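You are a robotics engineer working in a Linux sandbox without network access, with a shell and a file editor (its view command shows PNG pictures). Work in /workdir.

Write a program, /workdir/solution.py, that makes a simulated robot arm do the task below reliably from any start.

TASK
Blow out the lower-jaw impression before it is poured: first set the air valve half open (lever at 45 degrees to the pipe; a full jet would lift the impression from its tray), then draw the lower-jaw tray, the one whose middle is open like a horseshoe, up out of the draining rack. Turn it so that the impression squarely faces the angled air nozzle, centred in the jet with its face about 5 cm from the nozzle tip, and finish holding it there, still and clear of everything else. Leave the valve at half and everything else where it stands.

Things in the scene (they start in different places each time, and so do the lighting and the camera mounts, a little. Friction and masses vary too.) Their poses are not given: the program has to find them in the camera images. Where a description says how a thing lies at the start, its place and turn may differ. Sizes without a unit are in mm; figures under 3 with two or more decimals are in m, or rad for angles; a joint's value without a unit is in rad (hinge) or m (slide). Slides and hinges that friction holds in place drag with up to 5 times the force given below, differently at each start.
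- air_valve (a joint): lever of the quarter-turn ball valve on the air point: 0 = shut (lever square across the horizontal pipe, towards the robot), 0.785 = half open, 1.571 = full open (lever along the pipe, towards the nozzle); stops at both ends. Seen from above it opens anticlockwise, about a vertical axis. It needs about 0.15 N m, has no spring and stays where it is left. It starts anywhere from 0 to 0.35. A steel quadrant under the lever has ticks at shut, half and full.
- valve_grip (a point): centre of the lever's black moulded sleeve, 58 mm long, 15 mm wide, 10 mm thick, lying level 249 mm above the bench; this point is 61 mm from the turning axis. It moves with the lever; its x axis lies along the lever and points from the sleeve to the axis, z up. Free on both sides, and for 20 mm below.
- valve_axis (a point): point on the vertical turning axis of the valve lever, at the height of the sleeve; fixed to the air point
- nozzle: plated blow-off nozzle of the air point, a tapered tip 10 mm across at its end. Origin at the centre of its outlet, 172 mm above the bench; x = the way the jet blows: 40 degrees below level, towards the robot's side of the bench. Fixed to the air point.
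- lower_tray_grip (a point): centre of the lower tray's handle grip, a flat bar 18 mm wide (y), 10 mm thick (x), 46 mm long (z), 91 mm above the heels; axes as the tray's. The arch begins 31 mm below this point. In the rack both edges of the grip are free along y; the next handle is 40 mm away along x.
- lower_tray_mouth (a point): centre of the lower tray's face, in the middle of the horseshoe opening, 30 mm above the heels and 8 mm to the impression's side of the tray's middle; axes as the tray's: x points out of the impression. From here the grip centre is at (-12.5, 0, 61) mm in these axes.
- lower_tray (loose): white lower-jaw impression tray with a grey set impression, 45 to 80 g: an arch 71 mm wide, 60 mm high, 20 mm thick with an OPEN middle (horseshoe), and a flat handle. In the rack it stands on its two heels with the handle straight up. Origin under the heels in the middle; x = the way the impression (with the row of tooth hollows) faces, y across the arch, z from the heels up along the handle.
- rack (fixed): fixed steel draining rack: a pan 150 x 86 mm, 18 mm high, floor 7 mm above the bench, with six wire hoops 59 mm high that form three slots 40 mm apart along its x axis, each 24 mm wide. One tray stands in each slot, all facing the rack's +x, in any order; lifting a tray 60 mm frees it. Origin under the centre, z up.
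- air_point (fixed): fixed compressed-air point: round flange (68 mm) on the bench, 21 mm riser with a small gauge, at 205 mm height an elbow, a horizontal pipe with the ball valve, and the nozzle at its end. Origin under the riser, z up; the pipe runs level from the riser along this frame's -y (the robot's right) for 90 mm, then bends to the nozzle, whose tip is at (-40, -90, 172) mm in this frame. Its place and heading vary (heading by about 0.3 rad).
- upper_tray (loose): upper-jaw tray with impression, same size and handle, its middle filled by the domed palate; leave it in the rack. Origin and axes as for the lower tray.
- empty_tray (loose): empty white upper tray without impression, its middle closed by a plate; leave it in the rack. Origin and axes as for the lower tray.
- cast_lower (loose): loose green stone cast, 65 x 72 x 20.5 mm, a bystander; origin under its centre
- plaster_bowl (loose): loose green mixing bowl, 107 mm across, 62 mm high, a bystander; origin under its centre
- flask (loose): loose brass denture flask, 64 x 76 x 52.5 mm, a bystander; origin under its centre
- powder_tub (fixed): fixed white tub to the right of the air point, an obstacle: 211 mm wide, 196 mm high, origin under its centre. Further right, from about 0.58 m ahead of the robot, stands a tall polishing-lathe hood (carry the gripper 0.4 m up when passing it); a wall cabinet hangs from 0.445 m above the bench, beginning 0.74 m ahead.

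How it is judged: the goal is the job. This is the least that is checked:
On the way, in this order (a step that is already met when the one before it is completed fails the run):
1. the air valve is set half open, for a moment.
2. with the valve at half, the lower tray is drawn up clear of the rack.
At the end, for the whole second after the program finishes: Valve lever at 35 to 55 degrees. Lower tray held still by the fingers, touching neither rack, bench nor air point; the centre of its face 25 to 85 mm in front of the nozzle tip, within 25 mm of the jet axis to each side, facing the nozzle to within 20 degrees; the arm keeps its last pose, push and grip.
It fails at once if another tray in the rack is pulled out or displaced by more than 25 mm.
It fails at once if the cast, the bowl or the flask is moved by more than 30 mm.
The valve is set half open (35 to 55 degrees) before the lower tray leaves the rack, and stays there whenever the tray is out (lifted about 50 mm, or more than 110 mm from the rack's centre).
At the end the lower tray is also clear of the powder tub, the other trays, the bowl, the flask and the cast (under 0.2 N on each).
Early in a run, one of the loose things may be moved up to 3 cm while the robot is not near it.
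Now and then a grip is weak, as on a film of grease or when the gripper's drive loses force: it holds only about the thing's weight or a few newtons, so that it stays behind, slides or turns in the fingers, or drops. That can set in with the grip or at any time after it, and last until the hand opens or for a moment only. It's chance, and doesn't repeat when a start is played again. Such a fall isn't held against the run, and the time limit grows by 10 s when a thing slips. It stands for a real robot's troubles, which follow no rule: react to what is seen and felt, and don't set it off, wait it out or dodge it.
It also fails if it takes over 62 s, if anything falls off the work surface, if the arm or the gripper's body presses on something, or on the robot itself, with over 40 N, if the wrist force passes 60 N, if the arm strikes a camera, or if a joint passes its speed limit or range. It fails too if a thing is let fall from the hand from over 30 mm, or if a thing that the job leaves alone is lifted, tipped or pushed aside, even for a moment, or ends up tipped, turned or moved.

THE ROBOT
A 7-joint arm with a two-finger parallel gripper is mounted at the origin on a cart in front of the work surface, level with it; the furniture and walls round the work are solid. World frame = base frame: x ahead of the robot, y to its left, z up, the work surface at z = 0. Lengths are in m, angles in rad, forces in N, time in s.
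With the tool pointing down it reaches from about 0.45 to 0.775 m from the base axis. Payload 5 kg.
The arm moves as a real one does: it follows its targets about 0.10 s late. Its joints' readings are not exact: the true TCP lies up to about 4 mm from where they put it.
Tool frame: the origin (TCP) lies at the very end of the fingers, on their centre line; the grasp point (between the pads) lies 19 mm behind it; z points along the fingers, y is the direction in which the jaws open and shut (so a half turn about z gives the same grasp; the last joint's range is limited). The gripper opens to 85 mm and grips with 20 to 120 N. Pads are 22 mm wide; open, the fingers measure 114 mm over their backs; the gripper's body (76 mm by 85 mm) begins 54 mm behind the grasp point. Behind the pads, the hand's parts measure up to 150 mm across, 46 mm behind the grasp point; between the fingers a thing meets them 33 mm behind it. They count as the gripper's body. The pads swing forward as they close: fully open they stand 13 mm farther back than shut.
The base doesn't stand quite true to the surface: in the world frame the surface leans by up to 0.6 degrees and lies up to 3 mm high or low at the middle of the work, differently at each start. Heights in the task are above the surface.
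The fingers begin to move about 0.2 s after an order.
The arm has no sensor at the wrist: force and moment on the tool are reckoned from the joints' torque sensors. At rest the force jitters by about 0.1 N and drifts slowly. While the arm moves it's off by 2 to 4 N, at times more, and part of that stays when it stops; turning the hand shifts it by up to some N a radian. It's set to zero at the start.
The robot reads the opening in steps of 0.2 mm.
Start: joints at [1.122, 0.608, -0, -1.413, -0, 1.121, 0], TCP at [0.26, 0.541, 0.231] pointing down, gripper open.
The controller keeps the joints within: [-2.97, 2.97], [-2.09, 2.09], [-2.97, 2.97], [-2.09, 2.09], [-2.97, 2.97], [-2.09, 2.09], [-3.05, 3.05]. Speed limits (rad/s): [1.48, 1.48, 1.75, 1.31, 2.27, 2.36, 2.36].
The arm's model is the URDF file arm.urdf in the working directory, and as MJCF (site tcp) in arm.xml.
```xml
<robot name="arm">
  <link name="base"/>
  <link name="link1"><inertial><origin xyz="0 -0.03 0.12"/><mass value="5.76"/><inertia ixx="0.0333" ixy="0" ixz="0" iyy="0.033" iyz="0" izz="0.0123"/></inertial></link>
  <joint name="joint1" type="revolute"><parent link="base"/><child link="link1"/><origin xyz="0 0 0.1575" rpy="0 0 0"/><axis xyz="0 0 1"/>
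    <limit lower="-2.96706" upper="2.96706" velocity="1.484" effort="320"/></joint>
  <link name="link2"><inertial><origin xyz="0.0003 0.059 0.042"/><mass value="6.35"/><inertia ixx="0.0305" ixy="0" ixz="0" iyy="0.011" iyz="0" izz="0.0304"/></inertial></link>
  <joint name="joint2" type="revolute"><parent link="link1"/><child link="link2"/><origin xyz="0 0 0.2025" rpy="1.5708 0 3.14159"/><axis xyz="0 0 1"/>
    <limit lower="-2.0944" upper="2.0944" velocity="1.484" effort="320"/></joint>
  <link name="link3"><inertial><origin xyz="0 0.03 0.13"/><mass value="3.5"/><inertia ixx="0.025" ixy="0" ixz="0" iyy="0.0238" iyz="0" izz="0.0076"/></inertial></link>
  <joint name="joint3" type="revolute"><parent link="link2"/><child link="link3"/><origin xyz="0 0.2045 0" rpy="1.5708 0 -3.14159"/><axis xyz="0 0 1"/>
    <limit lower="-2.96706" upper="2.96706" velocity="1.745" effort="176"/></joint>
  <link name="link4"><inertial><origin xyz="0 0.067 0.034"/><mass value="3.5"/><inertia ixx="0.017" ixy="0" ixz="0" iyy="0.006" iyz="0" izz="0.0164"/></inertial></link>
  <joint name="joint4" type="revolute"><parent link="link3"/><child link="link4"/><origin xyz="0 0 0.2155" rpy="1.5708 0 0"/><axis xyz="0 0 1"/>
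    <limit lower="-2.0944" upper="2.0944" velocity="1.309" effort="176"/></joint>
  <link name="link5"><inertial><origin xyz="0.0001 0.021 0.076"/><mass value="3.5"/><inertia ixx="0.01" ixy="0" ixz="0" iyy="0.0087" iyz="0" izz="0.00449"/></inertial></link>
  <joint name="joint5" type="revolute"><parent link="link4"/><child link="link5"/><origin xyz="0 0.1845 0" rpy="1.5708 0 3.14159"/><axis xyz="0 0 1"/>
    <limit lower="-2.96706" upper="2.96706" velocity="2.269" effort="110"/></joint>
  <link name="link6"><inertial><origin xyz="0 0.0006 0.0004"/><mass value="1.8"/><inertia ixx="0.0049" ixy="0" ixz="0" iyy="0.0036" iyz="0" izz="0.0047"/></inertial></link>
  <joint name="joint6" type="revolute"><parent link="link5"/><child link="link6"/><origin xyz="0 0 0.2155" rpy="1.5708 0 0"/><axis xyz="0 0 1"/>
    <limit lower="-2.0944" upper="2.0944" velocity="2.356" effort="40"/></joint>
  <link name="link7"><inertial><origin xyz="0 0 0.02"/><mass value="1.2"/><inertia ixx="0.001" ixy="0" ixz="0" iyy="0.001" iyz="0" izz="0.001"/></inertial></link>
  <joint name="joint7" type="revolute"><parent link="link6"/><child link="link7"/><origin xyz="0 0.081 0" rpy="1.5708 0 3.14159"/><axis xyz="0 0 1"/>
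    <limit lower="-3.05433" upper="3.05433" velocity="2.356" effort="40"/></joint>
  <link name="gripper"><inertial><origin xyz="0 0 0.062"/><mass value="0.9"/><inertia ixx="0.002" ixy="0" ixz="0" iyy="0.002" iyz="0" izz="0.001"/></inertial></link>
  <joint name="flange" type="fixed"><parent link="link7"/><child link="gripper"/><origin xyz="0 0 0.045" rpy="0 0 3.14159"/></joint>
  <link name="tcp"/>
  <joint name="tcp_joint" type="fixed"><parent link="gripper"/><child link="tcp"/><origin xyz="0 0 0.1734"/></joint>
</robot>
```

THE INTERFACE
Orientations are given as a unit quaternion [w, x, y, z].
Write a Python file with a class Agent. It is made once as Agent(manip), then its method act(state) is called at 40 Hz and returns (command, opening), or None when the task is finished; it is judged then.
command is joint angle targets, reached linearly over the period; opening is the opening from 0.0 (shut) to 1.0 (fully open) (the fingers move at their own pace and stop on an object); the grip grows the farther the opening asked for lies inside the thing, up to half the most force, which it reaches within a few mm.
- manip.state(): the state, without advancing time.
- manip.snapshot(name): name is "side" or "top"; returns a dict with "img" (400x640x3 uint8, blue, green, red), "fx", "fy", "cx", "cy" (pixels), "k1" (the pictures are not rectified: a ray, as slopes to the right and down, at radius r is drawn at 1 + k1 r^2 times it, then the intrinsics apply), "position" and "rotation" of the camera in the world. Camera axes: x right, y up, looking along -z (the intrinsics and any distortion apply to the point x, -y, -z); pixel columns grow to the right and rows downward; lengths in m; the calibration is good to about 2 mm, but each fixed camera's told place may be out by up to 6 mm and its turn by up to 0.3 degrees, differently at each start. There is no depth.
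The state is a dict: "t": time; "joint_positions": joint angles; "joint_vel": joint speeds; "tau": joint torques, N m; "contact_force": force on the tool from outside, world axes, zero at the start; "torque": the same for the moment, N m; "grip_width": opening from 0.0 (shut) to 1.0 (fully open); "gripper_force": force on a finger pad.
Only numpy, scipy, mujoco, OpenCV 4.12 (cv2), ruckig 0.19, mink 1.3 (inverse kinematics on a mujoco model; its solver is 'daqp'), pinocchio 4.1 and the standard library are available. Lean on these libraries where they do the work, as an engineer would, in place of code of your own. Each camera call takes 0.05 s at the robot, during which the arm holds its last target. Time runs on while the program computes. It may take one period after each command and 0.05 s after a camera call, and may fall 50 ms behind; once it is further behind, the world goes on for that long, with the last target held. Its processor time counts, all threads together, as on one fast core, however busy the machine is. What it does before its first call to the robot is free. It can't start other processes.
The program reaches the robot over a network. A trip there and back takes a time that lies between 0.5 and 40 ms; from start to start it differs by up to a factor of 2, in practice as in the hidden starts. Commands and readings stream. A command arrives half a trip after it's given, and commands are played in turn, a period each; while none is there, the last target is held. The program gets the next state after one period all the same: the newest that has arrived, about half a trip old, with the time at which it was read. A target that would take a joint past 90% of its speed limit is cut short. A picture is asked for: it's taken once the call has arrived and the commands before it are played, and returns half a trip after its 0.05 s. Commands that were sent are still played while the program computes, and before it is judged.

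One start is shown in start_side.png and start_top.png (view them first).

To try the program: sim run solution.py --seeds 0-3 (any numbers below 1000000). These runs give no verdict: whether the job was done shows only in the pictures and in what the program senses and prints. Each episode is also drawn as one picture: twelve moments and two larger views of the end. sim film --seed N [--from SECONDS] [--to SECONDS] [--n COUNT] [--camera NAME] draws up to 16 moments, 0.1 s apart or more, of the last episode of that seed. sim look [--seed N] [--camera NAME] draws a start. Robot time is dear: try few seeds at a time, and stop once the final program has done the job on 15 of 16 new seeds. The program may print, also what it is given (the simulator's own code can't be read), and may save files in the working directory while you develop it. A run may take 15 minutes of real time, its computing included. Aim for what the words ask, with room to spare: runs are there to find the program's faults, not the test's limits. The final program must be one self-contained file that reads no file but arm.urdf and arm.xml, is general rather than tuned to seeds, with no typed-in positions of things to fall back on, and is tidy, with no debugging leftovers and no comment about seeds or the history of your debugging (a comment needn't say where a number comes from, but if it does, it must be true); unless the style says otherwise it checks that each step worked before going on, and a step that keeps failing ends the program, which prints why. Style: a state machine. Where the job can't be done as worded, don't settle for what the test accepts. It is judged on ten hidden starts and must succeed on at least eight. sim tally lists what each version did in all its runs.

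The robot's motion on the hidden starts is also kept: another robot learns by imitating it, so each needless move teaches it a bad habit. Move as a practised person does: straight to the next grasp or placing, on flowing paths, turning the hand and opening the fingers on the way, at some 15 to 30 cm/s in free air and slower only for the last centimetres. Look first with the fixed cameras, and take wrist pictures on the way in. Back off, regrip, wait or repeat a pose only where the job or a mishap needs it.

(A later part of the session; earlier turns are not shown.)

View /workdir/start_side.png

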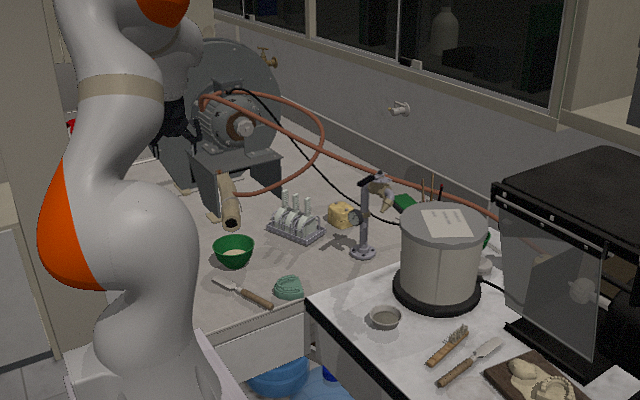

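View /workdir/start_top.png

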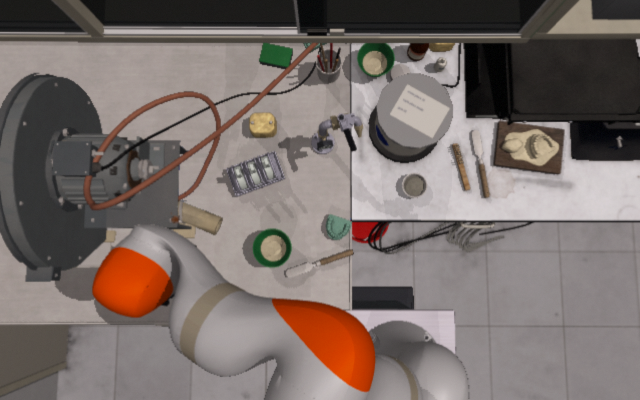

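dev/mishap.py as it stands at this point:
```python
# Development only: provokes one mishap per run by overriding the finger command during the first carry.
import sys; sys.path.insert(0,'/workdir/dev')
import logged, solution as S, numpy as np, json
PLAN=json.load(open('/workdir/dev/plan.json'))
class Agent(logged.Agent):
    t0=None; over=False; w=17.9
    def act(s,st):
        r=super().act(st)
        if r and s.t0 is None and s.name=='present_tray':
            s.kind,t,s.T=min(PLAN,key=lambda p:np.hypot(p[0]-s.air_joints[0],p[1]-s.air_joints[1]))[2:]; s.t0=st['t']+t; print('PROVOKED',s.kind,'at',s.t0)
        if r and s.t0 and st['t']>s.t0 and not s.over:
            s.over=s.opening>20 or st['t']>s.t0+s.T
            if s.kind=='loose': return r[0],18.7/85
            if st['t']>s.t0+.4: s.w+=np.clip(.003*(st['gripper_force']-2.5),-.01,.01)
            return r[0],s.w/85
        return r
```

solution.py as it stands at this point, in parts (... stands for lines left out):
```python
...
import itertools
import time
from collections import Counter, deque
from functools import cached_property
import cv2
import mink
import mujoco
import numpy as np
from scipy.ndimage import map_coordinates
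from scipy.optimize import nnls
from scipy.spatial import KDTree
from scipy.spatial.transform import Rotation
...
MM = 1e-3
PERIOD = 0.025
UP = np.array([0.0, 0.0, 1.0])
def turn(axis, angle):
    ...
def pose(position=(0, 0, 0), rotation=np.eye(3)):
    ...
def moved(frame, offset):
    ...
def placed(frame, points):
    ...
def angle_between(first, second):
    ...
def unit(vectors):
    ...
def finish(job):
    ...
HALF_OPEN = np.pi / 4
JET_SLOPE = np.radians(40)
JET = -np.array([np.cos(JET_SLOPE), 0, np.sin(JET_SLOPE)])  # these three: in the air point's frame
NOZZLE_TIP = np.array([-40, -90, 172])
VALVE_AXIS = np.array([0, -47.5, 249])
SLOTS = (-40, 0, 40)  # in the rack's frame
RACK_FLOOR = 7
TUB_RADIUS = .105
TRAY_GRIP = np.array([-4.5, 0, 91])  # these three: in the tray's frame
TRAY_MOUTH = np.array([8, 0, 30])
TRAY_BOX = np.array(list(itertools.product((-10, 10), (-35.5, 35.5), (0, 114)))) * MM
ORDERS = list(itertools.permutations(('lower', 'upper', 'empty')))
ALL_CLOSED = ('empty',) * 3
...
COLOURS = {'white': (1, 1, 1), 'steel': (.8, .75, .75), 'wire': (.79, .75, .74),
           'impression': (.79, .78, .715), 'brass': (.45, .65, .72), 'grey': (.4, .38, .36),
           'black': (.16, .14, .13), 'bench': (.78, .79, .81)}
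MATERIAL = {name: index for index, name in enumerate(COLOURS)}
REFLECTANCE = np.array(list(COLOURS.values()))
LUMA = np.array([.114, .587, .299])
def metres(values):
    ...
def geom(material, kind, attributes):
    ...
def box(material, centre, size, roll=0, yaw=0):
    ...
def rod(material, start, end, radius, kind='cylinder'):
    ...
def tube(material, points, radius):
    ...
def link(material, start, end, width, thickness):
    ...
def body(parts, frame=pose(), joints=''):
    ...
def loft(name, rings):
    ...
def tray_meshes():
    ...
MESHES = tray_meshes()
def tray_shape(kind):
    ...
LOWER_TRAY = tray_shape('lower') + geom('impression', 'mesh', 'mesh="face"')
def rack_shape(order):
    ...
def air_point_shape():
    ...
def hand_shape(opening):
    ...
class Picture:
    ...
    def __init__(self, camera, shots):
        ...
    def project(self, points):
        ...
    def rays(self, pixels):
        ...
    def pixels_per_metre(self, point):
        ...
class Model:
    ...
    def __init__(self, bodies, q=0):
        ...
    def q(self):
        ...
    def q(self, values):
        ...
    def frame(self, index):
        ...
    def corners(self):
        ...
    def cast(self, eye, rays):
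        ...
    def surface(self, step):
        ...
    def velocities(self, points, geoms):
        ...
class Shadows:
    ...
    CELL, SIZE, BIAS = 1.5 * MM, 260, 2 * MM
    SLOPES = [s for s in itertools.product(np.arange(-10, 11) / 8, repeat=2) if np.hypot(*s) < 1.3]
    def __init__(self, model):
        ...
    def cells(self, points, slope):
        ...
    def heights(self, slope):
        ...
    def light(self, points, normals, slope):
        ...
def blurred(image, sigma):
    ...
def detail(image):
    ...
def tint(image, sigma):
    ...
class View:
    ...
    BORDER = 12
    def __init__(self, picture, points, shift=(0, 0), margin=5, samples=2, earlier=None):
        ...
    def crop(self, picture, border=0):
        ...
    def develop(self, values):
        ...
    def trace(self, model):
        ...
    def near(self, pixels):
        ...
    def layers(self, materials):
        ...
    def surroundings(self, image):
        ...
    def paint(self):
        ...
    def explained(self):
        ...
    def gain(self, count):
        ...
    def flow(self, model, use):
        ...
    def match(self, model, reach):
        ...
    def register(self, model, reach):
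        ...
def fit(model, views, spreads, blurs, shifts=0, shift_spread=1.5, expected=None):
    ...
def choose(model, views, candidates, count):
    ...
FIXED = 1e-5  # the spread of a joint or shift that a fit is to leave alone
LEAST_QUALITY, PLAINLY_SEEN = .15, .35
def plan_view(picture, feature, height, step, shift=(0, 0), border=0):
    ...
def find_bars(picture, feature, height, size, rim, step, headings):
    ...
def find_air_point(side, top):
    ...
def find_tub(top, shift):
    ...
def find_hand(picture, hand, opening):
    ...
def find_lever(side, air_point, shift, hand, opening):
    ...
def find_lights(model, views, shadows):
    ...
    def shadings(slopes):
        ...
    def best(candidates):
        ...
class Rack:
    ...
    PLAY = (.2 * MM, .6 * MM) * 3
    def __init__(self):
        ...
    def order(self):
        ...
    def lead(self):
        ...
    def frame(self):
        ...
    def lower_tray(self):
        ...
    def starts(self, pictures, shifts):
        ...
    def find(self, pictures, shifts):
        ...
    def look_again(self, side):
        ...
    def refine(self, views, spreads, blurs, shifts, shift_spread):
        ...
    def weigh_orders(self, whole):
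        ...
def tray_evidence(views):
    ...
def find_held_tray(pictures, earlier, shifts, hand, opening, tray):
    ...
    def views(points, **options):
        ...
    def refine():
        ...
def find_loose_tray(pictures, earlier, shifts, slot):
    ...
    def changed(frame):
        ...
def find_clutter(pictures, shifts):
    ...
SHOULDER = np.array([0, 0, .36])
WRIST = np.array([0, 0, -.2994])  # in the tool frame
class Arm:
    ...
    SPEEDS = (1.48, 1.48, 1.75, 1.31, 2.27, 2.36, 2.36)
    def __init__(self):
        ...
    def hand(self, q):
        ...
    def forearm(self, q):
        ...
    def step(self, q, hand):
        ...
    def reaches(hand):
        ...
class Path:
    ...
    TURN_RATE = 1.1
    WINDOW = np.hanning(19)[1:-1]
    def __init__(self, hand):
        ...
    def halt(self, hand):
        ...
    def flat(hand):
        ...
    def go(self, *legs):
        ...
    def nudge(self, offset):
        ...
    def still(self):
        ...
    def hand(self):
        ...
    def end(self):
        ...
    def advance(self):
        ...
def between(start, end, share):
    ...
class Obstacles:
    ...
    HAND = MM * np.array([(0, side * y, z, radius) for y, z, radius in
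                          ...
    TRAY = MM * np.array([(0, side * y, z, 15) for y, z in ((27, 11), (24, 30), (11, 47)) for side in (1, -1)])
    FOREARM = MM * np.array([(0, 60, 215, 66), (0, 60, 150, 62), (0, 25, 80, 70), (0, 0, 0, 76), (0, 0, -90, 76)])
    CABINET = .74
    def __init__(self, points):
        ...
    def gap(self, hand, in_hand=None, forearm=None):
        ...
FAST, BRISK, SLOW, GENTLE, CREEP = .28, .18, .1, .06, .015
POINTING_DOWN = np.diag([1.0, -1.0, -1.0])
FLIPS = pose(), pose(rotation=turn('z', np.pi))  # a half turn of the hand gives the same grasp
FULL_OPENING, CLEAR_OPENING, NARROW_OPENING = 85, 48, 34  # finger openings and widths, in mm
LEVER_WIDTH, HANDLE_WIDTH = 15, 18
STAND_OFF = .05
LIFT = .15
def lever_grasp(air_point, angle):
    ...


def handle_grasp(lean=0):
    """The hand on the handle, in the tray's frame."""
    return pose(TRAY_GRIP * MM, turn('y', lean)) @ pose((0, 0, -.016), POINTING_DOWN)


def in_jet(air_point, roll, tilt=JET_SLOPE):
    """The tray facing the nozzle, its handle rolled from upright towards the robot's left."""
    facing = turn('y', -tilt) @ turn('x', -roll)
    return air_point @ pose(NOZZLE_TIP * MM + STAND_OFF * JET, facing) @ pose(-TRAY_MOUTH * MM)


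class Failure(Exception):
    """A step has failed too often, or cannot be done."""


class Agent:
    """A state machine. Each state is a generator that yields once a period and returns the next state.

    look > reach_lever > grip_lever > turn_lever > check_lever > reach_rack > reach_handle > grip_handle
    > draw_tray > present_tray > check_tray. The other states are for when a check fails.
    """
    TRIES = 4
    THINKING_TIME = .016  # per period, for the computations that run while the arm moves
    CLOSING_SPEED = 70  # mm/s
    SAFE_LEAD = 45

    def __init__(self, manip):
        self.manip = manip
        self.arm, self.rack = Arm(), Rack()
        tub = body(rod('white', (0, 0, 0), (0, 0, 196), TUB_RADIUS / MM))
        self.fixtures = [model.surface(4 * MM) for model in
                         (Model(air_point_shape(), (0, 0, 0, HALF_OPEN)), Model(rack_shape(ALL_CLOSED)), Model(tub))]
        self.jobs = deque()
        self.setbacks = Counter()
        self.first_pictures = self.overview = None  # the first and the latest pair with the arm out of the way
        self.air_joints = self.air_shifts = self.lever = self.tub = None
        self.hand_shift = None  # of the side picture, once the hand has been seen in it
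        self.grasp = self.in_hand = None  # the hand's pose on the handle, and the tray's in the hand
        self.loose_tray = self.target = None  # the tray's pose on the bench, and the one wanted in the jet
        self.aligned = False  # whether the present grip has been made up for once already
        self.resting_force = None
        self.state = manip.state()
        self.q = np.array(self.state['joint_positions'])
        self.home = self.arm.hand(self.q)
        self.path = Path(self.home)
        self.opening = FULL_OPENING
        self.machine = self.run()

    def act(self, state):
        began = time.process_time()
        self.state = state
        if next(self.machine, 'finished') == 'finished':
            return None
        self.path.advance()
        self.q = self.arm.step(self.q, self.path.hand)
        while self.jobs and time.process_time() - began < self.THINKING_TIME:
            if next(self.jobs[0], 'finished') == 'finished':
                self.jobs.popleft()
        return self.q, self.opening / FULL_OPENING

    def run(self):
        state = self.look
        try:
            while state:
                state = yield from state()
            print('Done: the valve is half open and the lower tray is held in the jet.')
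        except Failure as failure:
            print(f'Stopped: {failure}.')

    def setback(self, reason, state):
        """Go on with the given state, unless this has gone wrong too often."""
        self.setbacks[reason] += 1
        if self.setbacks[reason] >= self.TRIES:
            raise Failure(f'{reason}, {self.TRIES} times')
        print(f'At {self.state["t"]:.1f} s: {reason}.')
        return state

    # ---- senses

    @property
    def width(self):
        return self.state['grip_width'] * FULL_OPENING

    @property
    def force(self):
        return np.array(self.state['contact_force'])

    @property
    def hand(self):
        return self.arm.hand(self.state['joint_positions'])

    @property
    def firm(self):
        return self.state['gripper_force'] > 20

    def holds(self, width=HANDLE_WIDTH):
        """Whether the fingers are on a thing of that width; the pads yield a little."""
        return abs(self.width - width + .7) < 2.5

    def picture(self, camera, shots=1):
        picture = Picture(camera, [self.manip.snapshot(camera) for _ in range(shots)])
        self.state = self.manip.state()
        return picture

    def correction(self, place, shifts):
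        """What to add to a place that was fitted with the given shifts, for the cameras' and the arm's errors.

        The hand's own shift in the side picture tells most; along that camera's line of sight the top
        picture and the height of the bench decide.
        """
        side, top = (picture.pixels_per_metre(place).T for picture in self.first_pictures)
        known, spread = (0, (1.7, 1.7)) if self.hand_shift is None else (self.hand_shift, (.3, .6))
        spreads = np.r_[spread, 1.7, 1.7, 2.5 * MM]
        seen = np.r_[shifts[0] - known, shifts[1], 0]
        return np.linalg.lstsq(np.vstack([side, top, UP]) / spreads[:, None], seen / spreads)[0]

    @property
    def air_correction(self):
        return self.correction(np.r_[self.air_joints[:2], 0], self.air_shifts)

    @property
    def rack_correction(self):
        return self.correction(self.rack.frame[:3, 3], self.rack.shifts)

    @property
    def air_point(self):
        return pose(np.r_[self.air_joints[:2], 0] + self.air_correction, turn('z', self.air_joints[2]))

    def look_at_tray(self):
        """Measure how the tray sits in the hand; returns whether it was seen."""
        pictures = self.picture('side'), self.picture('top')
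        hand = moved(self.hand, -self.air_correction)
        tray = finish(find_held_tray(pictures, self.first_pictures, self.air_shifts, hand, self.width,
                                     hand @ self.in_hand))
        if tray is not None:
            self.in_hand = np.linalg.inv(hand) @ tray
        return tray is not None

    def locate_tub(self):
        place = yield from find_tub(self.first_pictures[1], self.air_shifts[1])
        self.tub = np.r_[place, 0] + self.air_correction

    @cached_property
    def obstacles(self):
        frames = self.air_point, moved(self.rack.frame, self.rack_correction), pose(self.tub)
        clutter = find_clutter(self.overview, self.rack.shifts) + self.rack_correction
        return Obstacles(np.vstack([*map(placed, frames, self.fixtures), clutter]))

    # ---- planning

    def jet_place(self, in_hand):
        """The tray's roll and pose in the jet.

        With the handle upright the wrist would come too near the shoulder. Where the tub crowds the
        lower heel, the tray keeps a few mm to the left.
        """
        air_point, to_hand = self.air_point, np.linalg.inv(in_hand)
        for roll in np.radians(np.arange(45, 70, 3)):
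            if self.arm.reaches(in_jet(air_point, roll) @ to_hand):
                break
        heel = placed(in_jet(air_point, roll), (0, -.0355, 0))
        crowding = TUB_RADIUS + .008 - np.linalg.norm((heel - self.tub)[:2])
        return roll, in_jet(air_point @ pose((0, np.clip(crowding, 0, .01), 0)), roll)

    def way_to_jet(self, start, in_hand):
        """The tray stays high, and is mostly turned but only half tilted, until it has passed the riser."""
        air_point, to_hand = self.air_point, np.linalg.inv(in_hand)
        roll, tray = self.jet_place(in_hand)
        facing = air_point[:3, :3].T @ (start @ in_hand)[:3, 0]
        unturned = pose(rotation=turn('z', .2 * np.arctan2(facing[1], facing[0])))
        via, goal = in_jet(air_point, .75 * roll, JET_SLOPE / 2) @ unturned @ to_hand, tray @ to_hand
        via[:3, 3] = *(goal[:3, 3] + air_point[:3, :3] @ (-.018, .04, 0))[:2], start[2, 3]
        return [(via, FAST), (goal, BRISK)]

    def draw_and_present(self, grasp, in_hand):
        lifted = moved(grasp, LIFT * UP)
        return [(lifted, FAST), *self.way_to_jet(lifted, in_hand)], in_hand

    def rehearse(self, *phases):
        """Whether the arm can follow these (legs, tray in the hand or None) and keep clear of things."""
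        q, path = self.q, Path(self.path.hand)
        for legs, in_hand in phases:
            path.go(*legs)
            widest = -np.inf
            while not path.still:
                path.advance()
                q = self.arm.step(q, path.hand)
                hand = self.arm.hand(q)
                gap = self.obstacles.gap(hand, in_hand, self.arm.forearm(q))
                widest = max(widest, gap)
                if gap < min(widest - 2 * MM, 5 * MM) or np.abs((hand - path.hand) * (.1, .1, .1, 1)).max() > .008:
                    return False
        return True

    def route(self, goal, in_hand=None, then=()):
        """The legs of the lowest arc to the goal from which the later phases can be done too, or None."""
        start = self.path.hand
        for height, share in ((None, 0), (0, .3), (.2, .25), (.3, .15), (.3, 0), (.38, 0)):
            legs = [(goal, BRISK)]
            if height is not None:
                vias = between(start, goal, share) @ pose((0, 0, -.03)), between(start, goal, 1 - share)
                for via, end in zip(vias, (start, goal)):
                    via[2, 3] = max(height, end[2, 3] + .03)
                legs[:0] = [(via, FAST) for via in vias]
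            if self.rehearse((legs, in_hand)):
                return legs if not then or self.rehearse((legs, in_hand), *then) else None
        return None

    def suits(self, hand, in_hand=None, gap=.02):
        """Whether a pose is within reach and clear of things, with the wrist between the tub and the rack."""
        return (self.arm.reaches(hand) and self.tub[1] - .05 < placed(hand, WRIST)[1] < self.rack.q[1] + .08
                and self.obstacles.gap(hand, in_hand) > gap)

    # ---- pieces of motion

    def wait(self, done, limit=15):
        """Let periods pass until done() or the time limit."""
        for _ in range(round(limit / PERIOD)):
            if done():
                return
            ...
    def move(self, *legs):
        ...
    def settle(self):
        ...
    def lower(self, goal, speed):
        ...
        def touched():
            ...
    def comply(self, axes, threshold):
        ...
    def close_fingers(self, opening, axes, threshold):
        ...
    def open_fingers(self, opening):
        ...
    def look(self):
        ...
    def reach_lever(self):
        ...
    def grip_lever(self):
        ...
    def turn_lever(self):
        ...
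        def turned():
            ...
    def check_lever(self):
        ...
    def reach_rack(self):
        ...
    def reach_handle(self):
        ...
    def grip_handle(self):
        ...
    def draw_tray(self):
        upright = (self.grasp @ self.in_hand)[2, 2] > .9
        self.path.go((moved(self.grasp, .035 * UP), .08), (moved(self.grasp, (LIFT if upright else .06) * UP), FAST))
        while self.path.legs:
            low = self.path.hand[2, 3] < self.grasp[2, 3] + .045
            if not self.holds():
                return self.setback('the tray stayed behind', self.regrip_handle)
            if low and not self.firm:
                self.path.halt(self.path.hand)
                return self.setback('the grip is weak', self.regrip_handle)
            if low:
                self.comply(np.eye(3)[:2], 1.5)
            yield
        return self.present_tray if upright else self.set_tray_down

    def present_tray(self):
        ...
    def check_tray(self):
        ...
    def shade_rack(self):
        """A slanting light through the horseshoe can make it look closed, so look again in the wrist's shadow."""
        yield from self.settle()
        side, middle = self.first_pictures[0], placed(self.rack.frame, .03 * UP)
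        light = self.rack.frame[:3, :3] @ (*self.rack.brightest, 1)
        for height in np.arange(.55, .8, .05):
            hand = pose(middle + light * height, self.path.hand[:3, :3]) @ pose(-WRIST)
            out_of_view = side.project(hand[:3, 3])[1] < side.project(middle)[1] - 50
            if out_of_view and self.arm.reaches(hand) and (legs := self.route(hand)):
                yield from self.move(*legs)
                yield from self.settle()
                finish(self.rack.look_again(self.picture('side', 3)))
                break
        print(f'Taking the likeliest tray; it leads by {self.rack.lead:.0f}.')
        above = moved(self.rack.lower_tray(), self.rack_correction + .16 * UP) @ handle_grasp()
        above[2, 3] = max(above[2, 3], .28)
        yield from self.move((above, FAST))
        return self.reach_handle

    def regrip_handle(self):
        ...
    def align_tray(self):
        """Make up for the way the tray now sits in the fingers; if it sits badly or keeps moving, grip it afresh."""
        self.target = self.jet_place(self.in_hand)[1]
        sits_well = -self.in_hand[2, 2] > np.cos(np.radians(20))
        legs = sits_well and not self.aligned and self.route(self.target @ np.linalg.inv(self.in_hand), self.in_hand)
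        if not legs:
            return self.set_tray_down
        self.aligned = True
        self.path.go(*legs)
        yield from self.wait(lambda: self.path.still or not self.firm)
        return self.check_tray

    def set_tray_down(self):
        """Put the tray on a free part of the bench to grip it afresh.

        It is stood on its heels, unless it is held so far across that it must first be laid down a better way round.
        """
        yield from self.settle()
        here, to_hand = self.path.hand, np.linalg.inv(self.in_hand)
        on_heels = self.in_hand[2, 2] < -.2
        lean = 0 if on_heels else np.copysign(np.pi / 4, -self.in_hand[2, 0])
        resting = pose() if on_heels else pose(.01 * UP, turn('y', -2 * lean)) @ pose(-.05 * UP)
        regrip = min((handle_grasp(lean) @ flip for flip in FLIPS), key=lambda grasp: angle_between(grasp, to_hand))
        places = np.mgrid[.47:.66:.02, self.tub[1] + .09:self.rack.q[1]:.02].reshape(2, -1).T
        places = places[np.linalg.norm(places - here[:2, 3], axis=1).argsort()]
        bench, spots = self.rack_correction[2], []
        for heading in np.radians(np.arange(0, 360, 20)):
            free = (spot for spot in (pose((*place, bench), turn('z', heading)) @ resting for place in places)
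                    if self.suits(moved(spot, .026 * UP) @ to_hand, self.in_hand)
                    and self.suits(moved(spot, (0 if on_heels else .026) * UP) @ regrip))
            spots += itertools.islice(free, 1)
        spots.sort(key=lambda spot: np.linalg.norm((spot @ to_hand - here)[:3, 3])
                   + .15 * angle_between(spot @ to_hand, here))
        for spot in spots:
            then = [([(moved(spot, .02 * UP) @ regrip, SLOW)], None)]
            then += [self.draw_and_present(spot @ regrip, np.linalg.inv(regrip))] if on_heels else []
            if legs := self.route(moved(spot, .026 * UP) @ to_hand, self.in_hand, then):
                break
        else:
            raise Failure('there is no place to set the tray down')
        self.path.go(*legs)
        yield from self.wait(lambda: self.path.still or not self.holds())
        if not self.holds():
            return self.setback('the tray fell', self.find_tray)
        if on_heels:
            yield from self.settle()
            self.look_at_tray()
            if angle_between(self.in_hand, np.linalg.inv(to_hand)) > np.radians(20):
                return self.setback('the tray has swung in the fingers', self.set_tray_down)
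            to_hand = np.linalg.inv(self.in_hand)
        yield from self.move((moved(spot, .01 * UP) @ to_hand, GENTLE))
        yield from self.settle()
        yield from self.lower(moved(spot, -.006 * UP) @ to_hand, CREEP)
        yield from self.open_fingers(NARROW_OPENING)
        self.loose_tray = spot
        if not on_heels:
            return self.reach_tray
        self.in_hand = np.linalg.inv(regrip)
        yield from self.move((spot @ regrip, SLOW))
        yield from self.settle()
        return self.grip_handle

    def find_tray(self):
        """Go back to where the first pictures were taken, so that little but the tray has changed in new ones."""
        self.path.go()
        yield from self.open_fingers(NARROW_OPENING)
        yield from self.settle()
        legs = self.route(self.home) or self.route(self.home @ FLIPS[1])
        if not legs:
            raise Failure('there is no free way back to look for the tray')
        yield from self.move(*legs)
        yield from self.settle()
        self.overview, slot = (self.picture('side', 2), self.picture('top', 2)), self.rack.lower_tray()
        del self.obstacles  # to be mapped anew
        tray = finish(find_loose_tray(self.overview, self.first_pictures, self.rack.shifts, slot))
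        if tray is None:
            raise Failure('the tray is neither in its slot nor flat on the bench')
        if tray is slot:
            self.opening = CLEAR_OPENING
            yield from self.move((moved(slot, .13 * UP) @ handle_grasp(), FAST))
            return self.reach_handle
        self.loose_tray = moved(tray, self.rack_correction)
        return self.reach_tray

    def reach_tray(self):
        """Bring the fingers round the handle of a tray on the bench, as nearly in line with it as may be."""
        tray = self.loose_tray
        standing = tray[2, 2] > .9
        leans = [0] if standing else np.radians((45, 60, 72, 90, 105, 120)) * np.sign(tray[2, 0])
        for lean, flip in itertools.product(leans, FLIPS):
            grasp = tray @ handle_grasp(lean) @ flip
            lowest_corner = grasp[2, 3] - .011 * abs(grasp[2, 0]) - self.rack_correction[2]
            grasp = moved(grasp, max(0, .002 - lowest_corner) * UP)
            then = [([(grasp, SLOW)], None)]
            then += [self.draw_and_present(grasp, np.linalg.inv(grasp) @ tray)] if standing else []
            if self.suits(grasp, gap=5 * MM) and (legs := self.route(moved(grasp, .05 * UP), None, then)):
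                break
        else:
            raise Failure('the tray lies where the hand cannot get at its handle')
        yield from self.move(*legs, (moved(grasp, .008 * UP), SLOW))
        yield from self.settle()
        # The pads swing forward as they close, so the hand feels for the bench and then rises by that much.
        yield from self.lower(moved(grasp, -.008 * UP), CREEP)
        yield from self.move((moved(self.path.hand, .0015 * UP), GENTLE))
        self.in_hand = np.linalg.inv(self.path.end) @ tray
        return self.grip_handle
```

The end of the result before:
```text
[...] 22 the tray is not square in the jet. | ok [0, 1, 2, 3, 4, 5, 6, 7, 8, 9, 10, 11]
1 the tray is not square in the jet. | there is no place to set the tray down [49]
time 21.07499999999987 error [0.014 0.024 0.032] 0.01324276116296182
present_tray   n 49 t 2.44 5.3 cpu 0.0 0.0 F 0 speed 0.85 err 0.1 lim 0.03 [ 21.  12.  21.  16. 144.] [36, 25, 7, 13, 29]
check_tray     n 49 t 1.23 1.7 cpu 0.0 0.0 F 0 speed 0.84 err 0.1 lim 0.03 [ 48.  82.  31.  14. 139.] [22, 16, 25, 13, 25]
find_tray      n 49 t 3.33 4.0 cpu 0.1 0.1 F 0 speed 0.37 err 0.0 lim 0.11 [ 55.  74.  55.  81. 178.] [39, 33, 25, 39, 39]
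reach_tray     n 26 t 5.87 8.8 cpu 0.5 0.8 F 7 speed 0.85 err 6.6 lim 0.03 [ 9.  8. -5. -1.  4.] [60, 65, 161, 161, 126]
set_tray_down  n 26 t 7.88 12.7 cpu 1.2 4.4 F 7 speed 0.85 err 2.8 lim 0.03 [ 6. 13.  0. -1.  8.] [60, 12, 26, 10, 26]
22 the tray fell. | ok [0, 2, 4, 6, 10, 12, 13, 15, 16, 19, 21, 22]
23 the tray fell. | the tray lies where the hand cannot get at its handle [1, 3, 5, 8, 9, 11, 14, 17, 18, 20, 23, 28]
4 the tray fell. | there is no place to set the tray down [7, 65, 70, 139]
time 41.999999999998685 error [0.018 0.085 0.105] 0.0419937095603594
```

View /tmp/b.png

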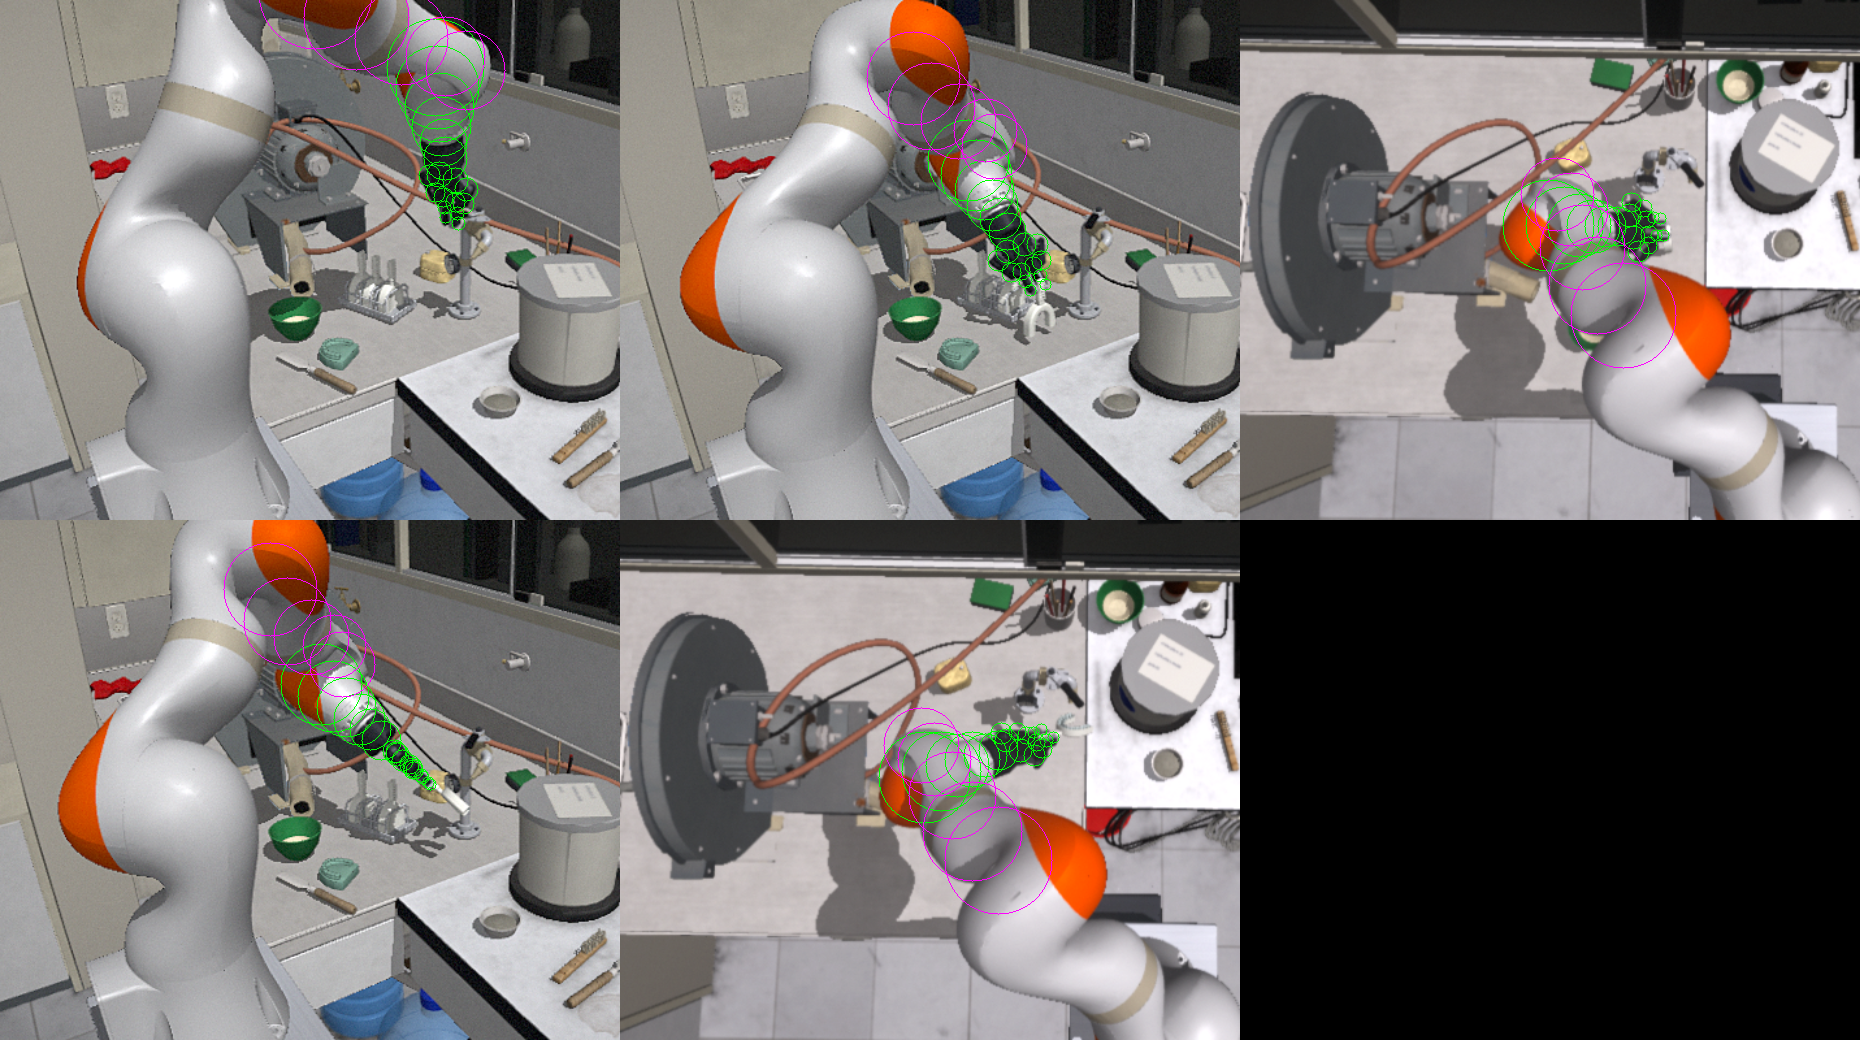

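```bash
cd /workdir && export OMP_NUM_THREADS=1 && python - <<'E'
s=open('solution.py').read()
def rep(a,b,new):
    global s
    i=s.index(a); j=s.index(b,i) if b else len(s); s=s[:i]+new+s[j:]
def sub(a,b):
    global s
    assert s.count(a)==1,a; s=s.replace(a,b)
rep("    def rehearse(self","    def route(",'''    def rehearse(self, *phases):
        """Whether the arm can follow these (legs, tray in the hand or None) and keep clear of things.

        A phase may begin or end close to something, but must not get closer in between.
        """
        q, path = self.q, Path(self.path.hand)
        for legs, in_hand in phases:
            path.go(*legs)
            widest, last = -np.inf, self.obstacles.gap(legs[-1][0], in_hand)
            while not path.still:
                path.advance()
                q = self.arm.step(q, path.hand)
                hand = self.arm.hand(q)
                gap = self.obstacles.gap(hand, in_hand, self.arm.forearm(q))
                widest = max(widest, gap)
                lags = np.abs((hand - path.hand) * (.1, .1, .1, 1)).max() > .008
                if lags or gap < min(widest, last, .008) - .002:
                    return False
        return True

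''')
sub("    # ---- pieces of motion\n",'''    def place_to_rest(self, on_heels):
        """A pose for the held tray on the bench, the next grasp of it and the way there; or None."""
        here, to_hand, hover = self.path.hand, np.linalg.inv(self.in_hand), .026 * UP
        lean = 0 if on_heels else np.copysign(np.pi / 4, -self.in_hand[2, 0])
        resting = pose() if on_heels else pose(.01 * UP, turn('y', -2 * lean)) @ pose(-.05 * UP)
        regrip = min((handle_grasp(lean) @ flip for flip in FLIPS), key=lambda grasp: angle_between(grasp, to_hand))
        places = np.mgrid[.47:.66:.02, self.tub[1] + .09:self.rack.q[1]:.02].reshape(2, -1).T
        places = places[np.linalg.norm(places - here[:2, 3], axis=1).argsort()]
        bench, spots = self.rack_correction[2], []
        for heading in np.radians(np.arange(0, 360, 20)):
            free = (spot for spot in (pose((*place, bench), turn('z', heading)) @ resting for place in places)
                    if self.suits(moved(spot, hover) @ to_hand, self.in_hand)
                    and self.suits(moved(spot, hover * (not on_heels)) @ regrip))
            spots += itertools.islice(free, 1)
        spots.sort(key=lambda spot: np.linalg.norm((spot @ to_hand - here)[:3, 3])
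                   + .15 * angle_between(spot @ to_hand, here))
        for spot in spots:
            then = [([(moved(spot, hover) @ regrip, SLOW)], None)]
            if on_heels:
                then.append(self.draw_and_present(spot @ regrip, np.linalg.inv(regrip)))
            if legs := self.route(moved(spot, hover) @ to_hand, self.in_hand, then):
                return spot, regrip, legs
        return None

    # ---- pieces of motion
''')
rep("    def set_tray_down(self):","    def find_tray(self):",'''    def set_tray_down(self):
        """Stand the tray on the bench and grip it afresh; one held too far across is first laid a better way round."""
        yield from self.settle()
        plan = self.lean < np.radians(80) and self.place_to_rest(on_heels=True) or self.place_to_rest(on_heels=False)
        if not plan:
            raise Failure('there is no place to set the tray down')
        spot, regrip, legs = plan
        self.path.go(*legs)
        yield from self.wait(lambda: self.path.still or not self.holds())
        if not self.holds():
            return self.setback('the tray fell', self.find_tray)
        yield from self.settle()
        self.look_at_tray()
        if angle_between(self.hand @ self.in_hand, spot) > np.radians(20):
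            return self.setback('the tray has swung in the fingers', self.set_tray_down)
        down = spot @ np.linalg.inv(self.in_hand)
        yield from self.move((moved(down, .01 * UP), GENTLE))
        yield from self.settle()
        yield from self.lower(moved(down, -.006 * UP), CREEP)
        yield from self.open_fingers(NARROW_OPENING)
        if not upright(spot):
            self.loose_tray = spot
            return self.reach_tray
        self.in_hand = np.linalg.inv(regrip)
        yield from self.move((spot @ regrip, SLOW))
        yield from self.settle()
        return self.grip_handle

''')
sub("    def holds(self",'''    @property
    def lean(self):
        """The angle between the hand and the tray's handle."""
        return np.arccos(np.clip(-self.in_hand[2, 2], -1, 1))

    def holds(self''')
sub("""        sits_well = -self.in_hand[2, 2] > np.cos(np.radians(20))
        legs = sits_well and not self.aligned and self.route(self.target @ np.linalg.inv(self.in_hand), self.in_hand)
""","""        goal = self.target @ np.linalg.inv(self.in_hand)
        promising = self.lean < np.radians(20) and not self.aligned and self.obstacles.gap(goal) > .01
        legs = promising and self.route(goal, self.in_hand)
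""")
sub("def in_jet(","def upright(tray):\n    return tray[2, 2] > .9\n\n\ndef in_jet(")
sub("""        upright = (self.grasp @ self.in_hand)[2, 2] > .9
        self.path.go((moved(self.grasp, .035 * UP), .08), (moved(self.grasp, (LIFT if upright else .06) * UP), FAST))
""","""        standing = upright(self.grasp @ self.in_hand)
        self.path.go((moved(self.grasp, .035 * UP), .08), (moved(self.grasp, (LIFT if standing else .05) * UP), FAST))
""")
sub("self.present_tray if upright else","self.present_tray if standing else")
sub("        standing = tray[2, 2] > .9\n","        standing = upright(tray)\n")
sub("            if out_of_view and self.arm.reaches(hand) and (legs := self.route(hand)):","            possible = self.arm.reaches(hand) and self.obstacles.gap(hand) > .02\n            if out_of_view and possible and (legs := self.route(hand)):")
open('solution.py','w').write(s)
import pickle,json
F=pickle.load(open('/workdir/dev/fit2.pkl','rb'))
P={7:('loose',.6,.6),22:('loose',.45,.6),41:('loose',.2,.6)}
json.dump([[*F[i]['air'][:2],*v] for i,v in P.items()],open('/workdir/dev/plan.json','w')); print([F[i]['order'] for i in P])
E
python dev/fake.py turn 6 | tail -4; python dev/fake.py drop 40 | tail -7; python dev/fake.py shade 6 | tail -8
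```

```text
[('lower', 'empty', 'upper'), ('empty', 'upper', 'lower'), ('lower', 'upper', 'empty')]
check_tray     n 17 t 1.10 1.3 cpu 0.0 0.0 F 0 speed 0.04 err 0.0 lim 0.09 [ 47.  84.  31.  10. 166.] [49, 4, 34, 49, 60]
set_tray_down  n 17 t 5.64 5.9 cpu 0.6 1.1 F 7 speed 0.85 err 1.9 lim 0.08 [21. 22. 20. -1. 57.] [139, 1, 34, 0, 2]
17 the tray is not square in the jet. | ok [0, 1, 2, 3, 4, 5, 25, 34, 49, 60, 65, 70]
time 21.07499999999987 error [0.014 3.669 0.032] 0.01324276116296182
find_tray      n 49 t 3.33 4.0 cpu 0.1 0.2 F 0 speed 0.37 err 0.0 lim 0.11 [ 55.  74.  55.  81. 178.] [39, 33, 25, 39, 39]
reach_tray     n 27 t 6.09 9.1 cpu 0.5 0.9 F 7 speed 0.85 err 6.6 lim 0.03 [ 9.  8. -5. -1.  4.] [60, 65, 161, 70, 126]
set_tray_down  n 27 t 9.09 16.4 cpu 2.0 9.5 F 7 speed 0.85 err 3.6 lim 0.03 [-1.  2. -3. -1.  8.] [39, 25, 26, 10, 26]
25 the tray fell. | ok [0, 2, 4, 6, 7, 10, 12, 13, 15, 16, 19, 21]
22 the tray fell. | the tray lies where the hand cannot get at its handle [1, 3, 5, 8, 9, 11, 14, 17, 18, 20, 23, 28]
2 the tray fell. | there is no place to set the tray down [65, 139]
time 47.474999999998374 error [0.013 9.695 0.088] 0.038307673074236506
shade_rack     n 17 t 2.86 4.8 cpu 0.0 0.2 F 0 speed 0.61 err 0.1 lim 0.31 [ 26.  16. 142.  40. 215.] [139, 104, 25, 49, 100]
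reach_handle   n 17 t 0.95 1.0 cpu 0.0 0.0 F 0 speed 0.61 err 0.1 lim 0.60 [ 42.  70.  27. 120. 105.] [3, 3, 65, 3, 3]
grip_handle    n 17 t 0.70 0.7 cpu 0.0 0.0 F 0 speed 0.12 err 0.0 lim 0.60 [ 32.  57. -26.   7.  72.] [3, 3, 3, 161, 3]
draw_tray      n 17 t 0.85 0.9 cpu 0.0 0.0 F 0 speed 0.25 err 0.0 lim 0.60 [ 36.  57. -26.   7.  72.] [3, 3, 3, 5, 3]
present_tray   n 17 t 2.64 3.0 cpu 0.0 0.0 F 0 speed 0.85 err 0.1 lim 0.08 [ 25.  53.  20.  12. 151.] [139, 3, 100, 49, 3]
check_tray     n 17 t 0.59 0.8 cpu 0.0 0.0 F 0 speed 0.04 err 0.0 lim 0.09 [ 46.  84.  31.  11. 166.] [49, 104, 25, 49, 60]
17 the trays are hard to tell apart. | Taking the likeliest tray; it leads by 10. | ok [0, 1, 2, 3, 4, 5, 25, 34, 49, 60, 65, 70]
time 15.200000000000149 error [0.725 5.135 2.081] 0.010164847296177169
```

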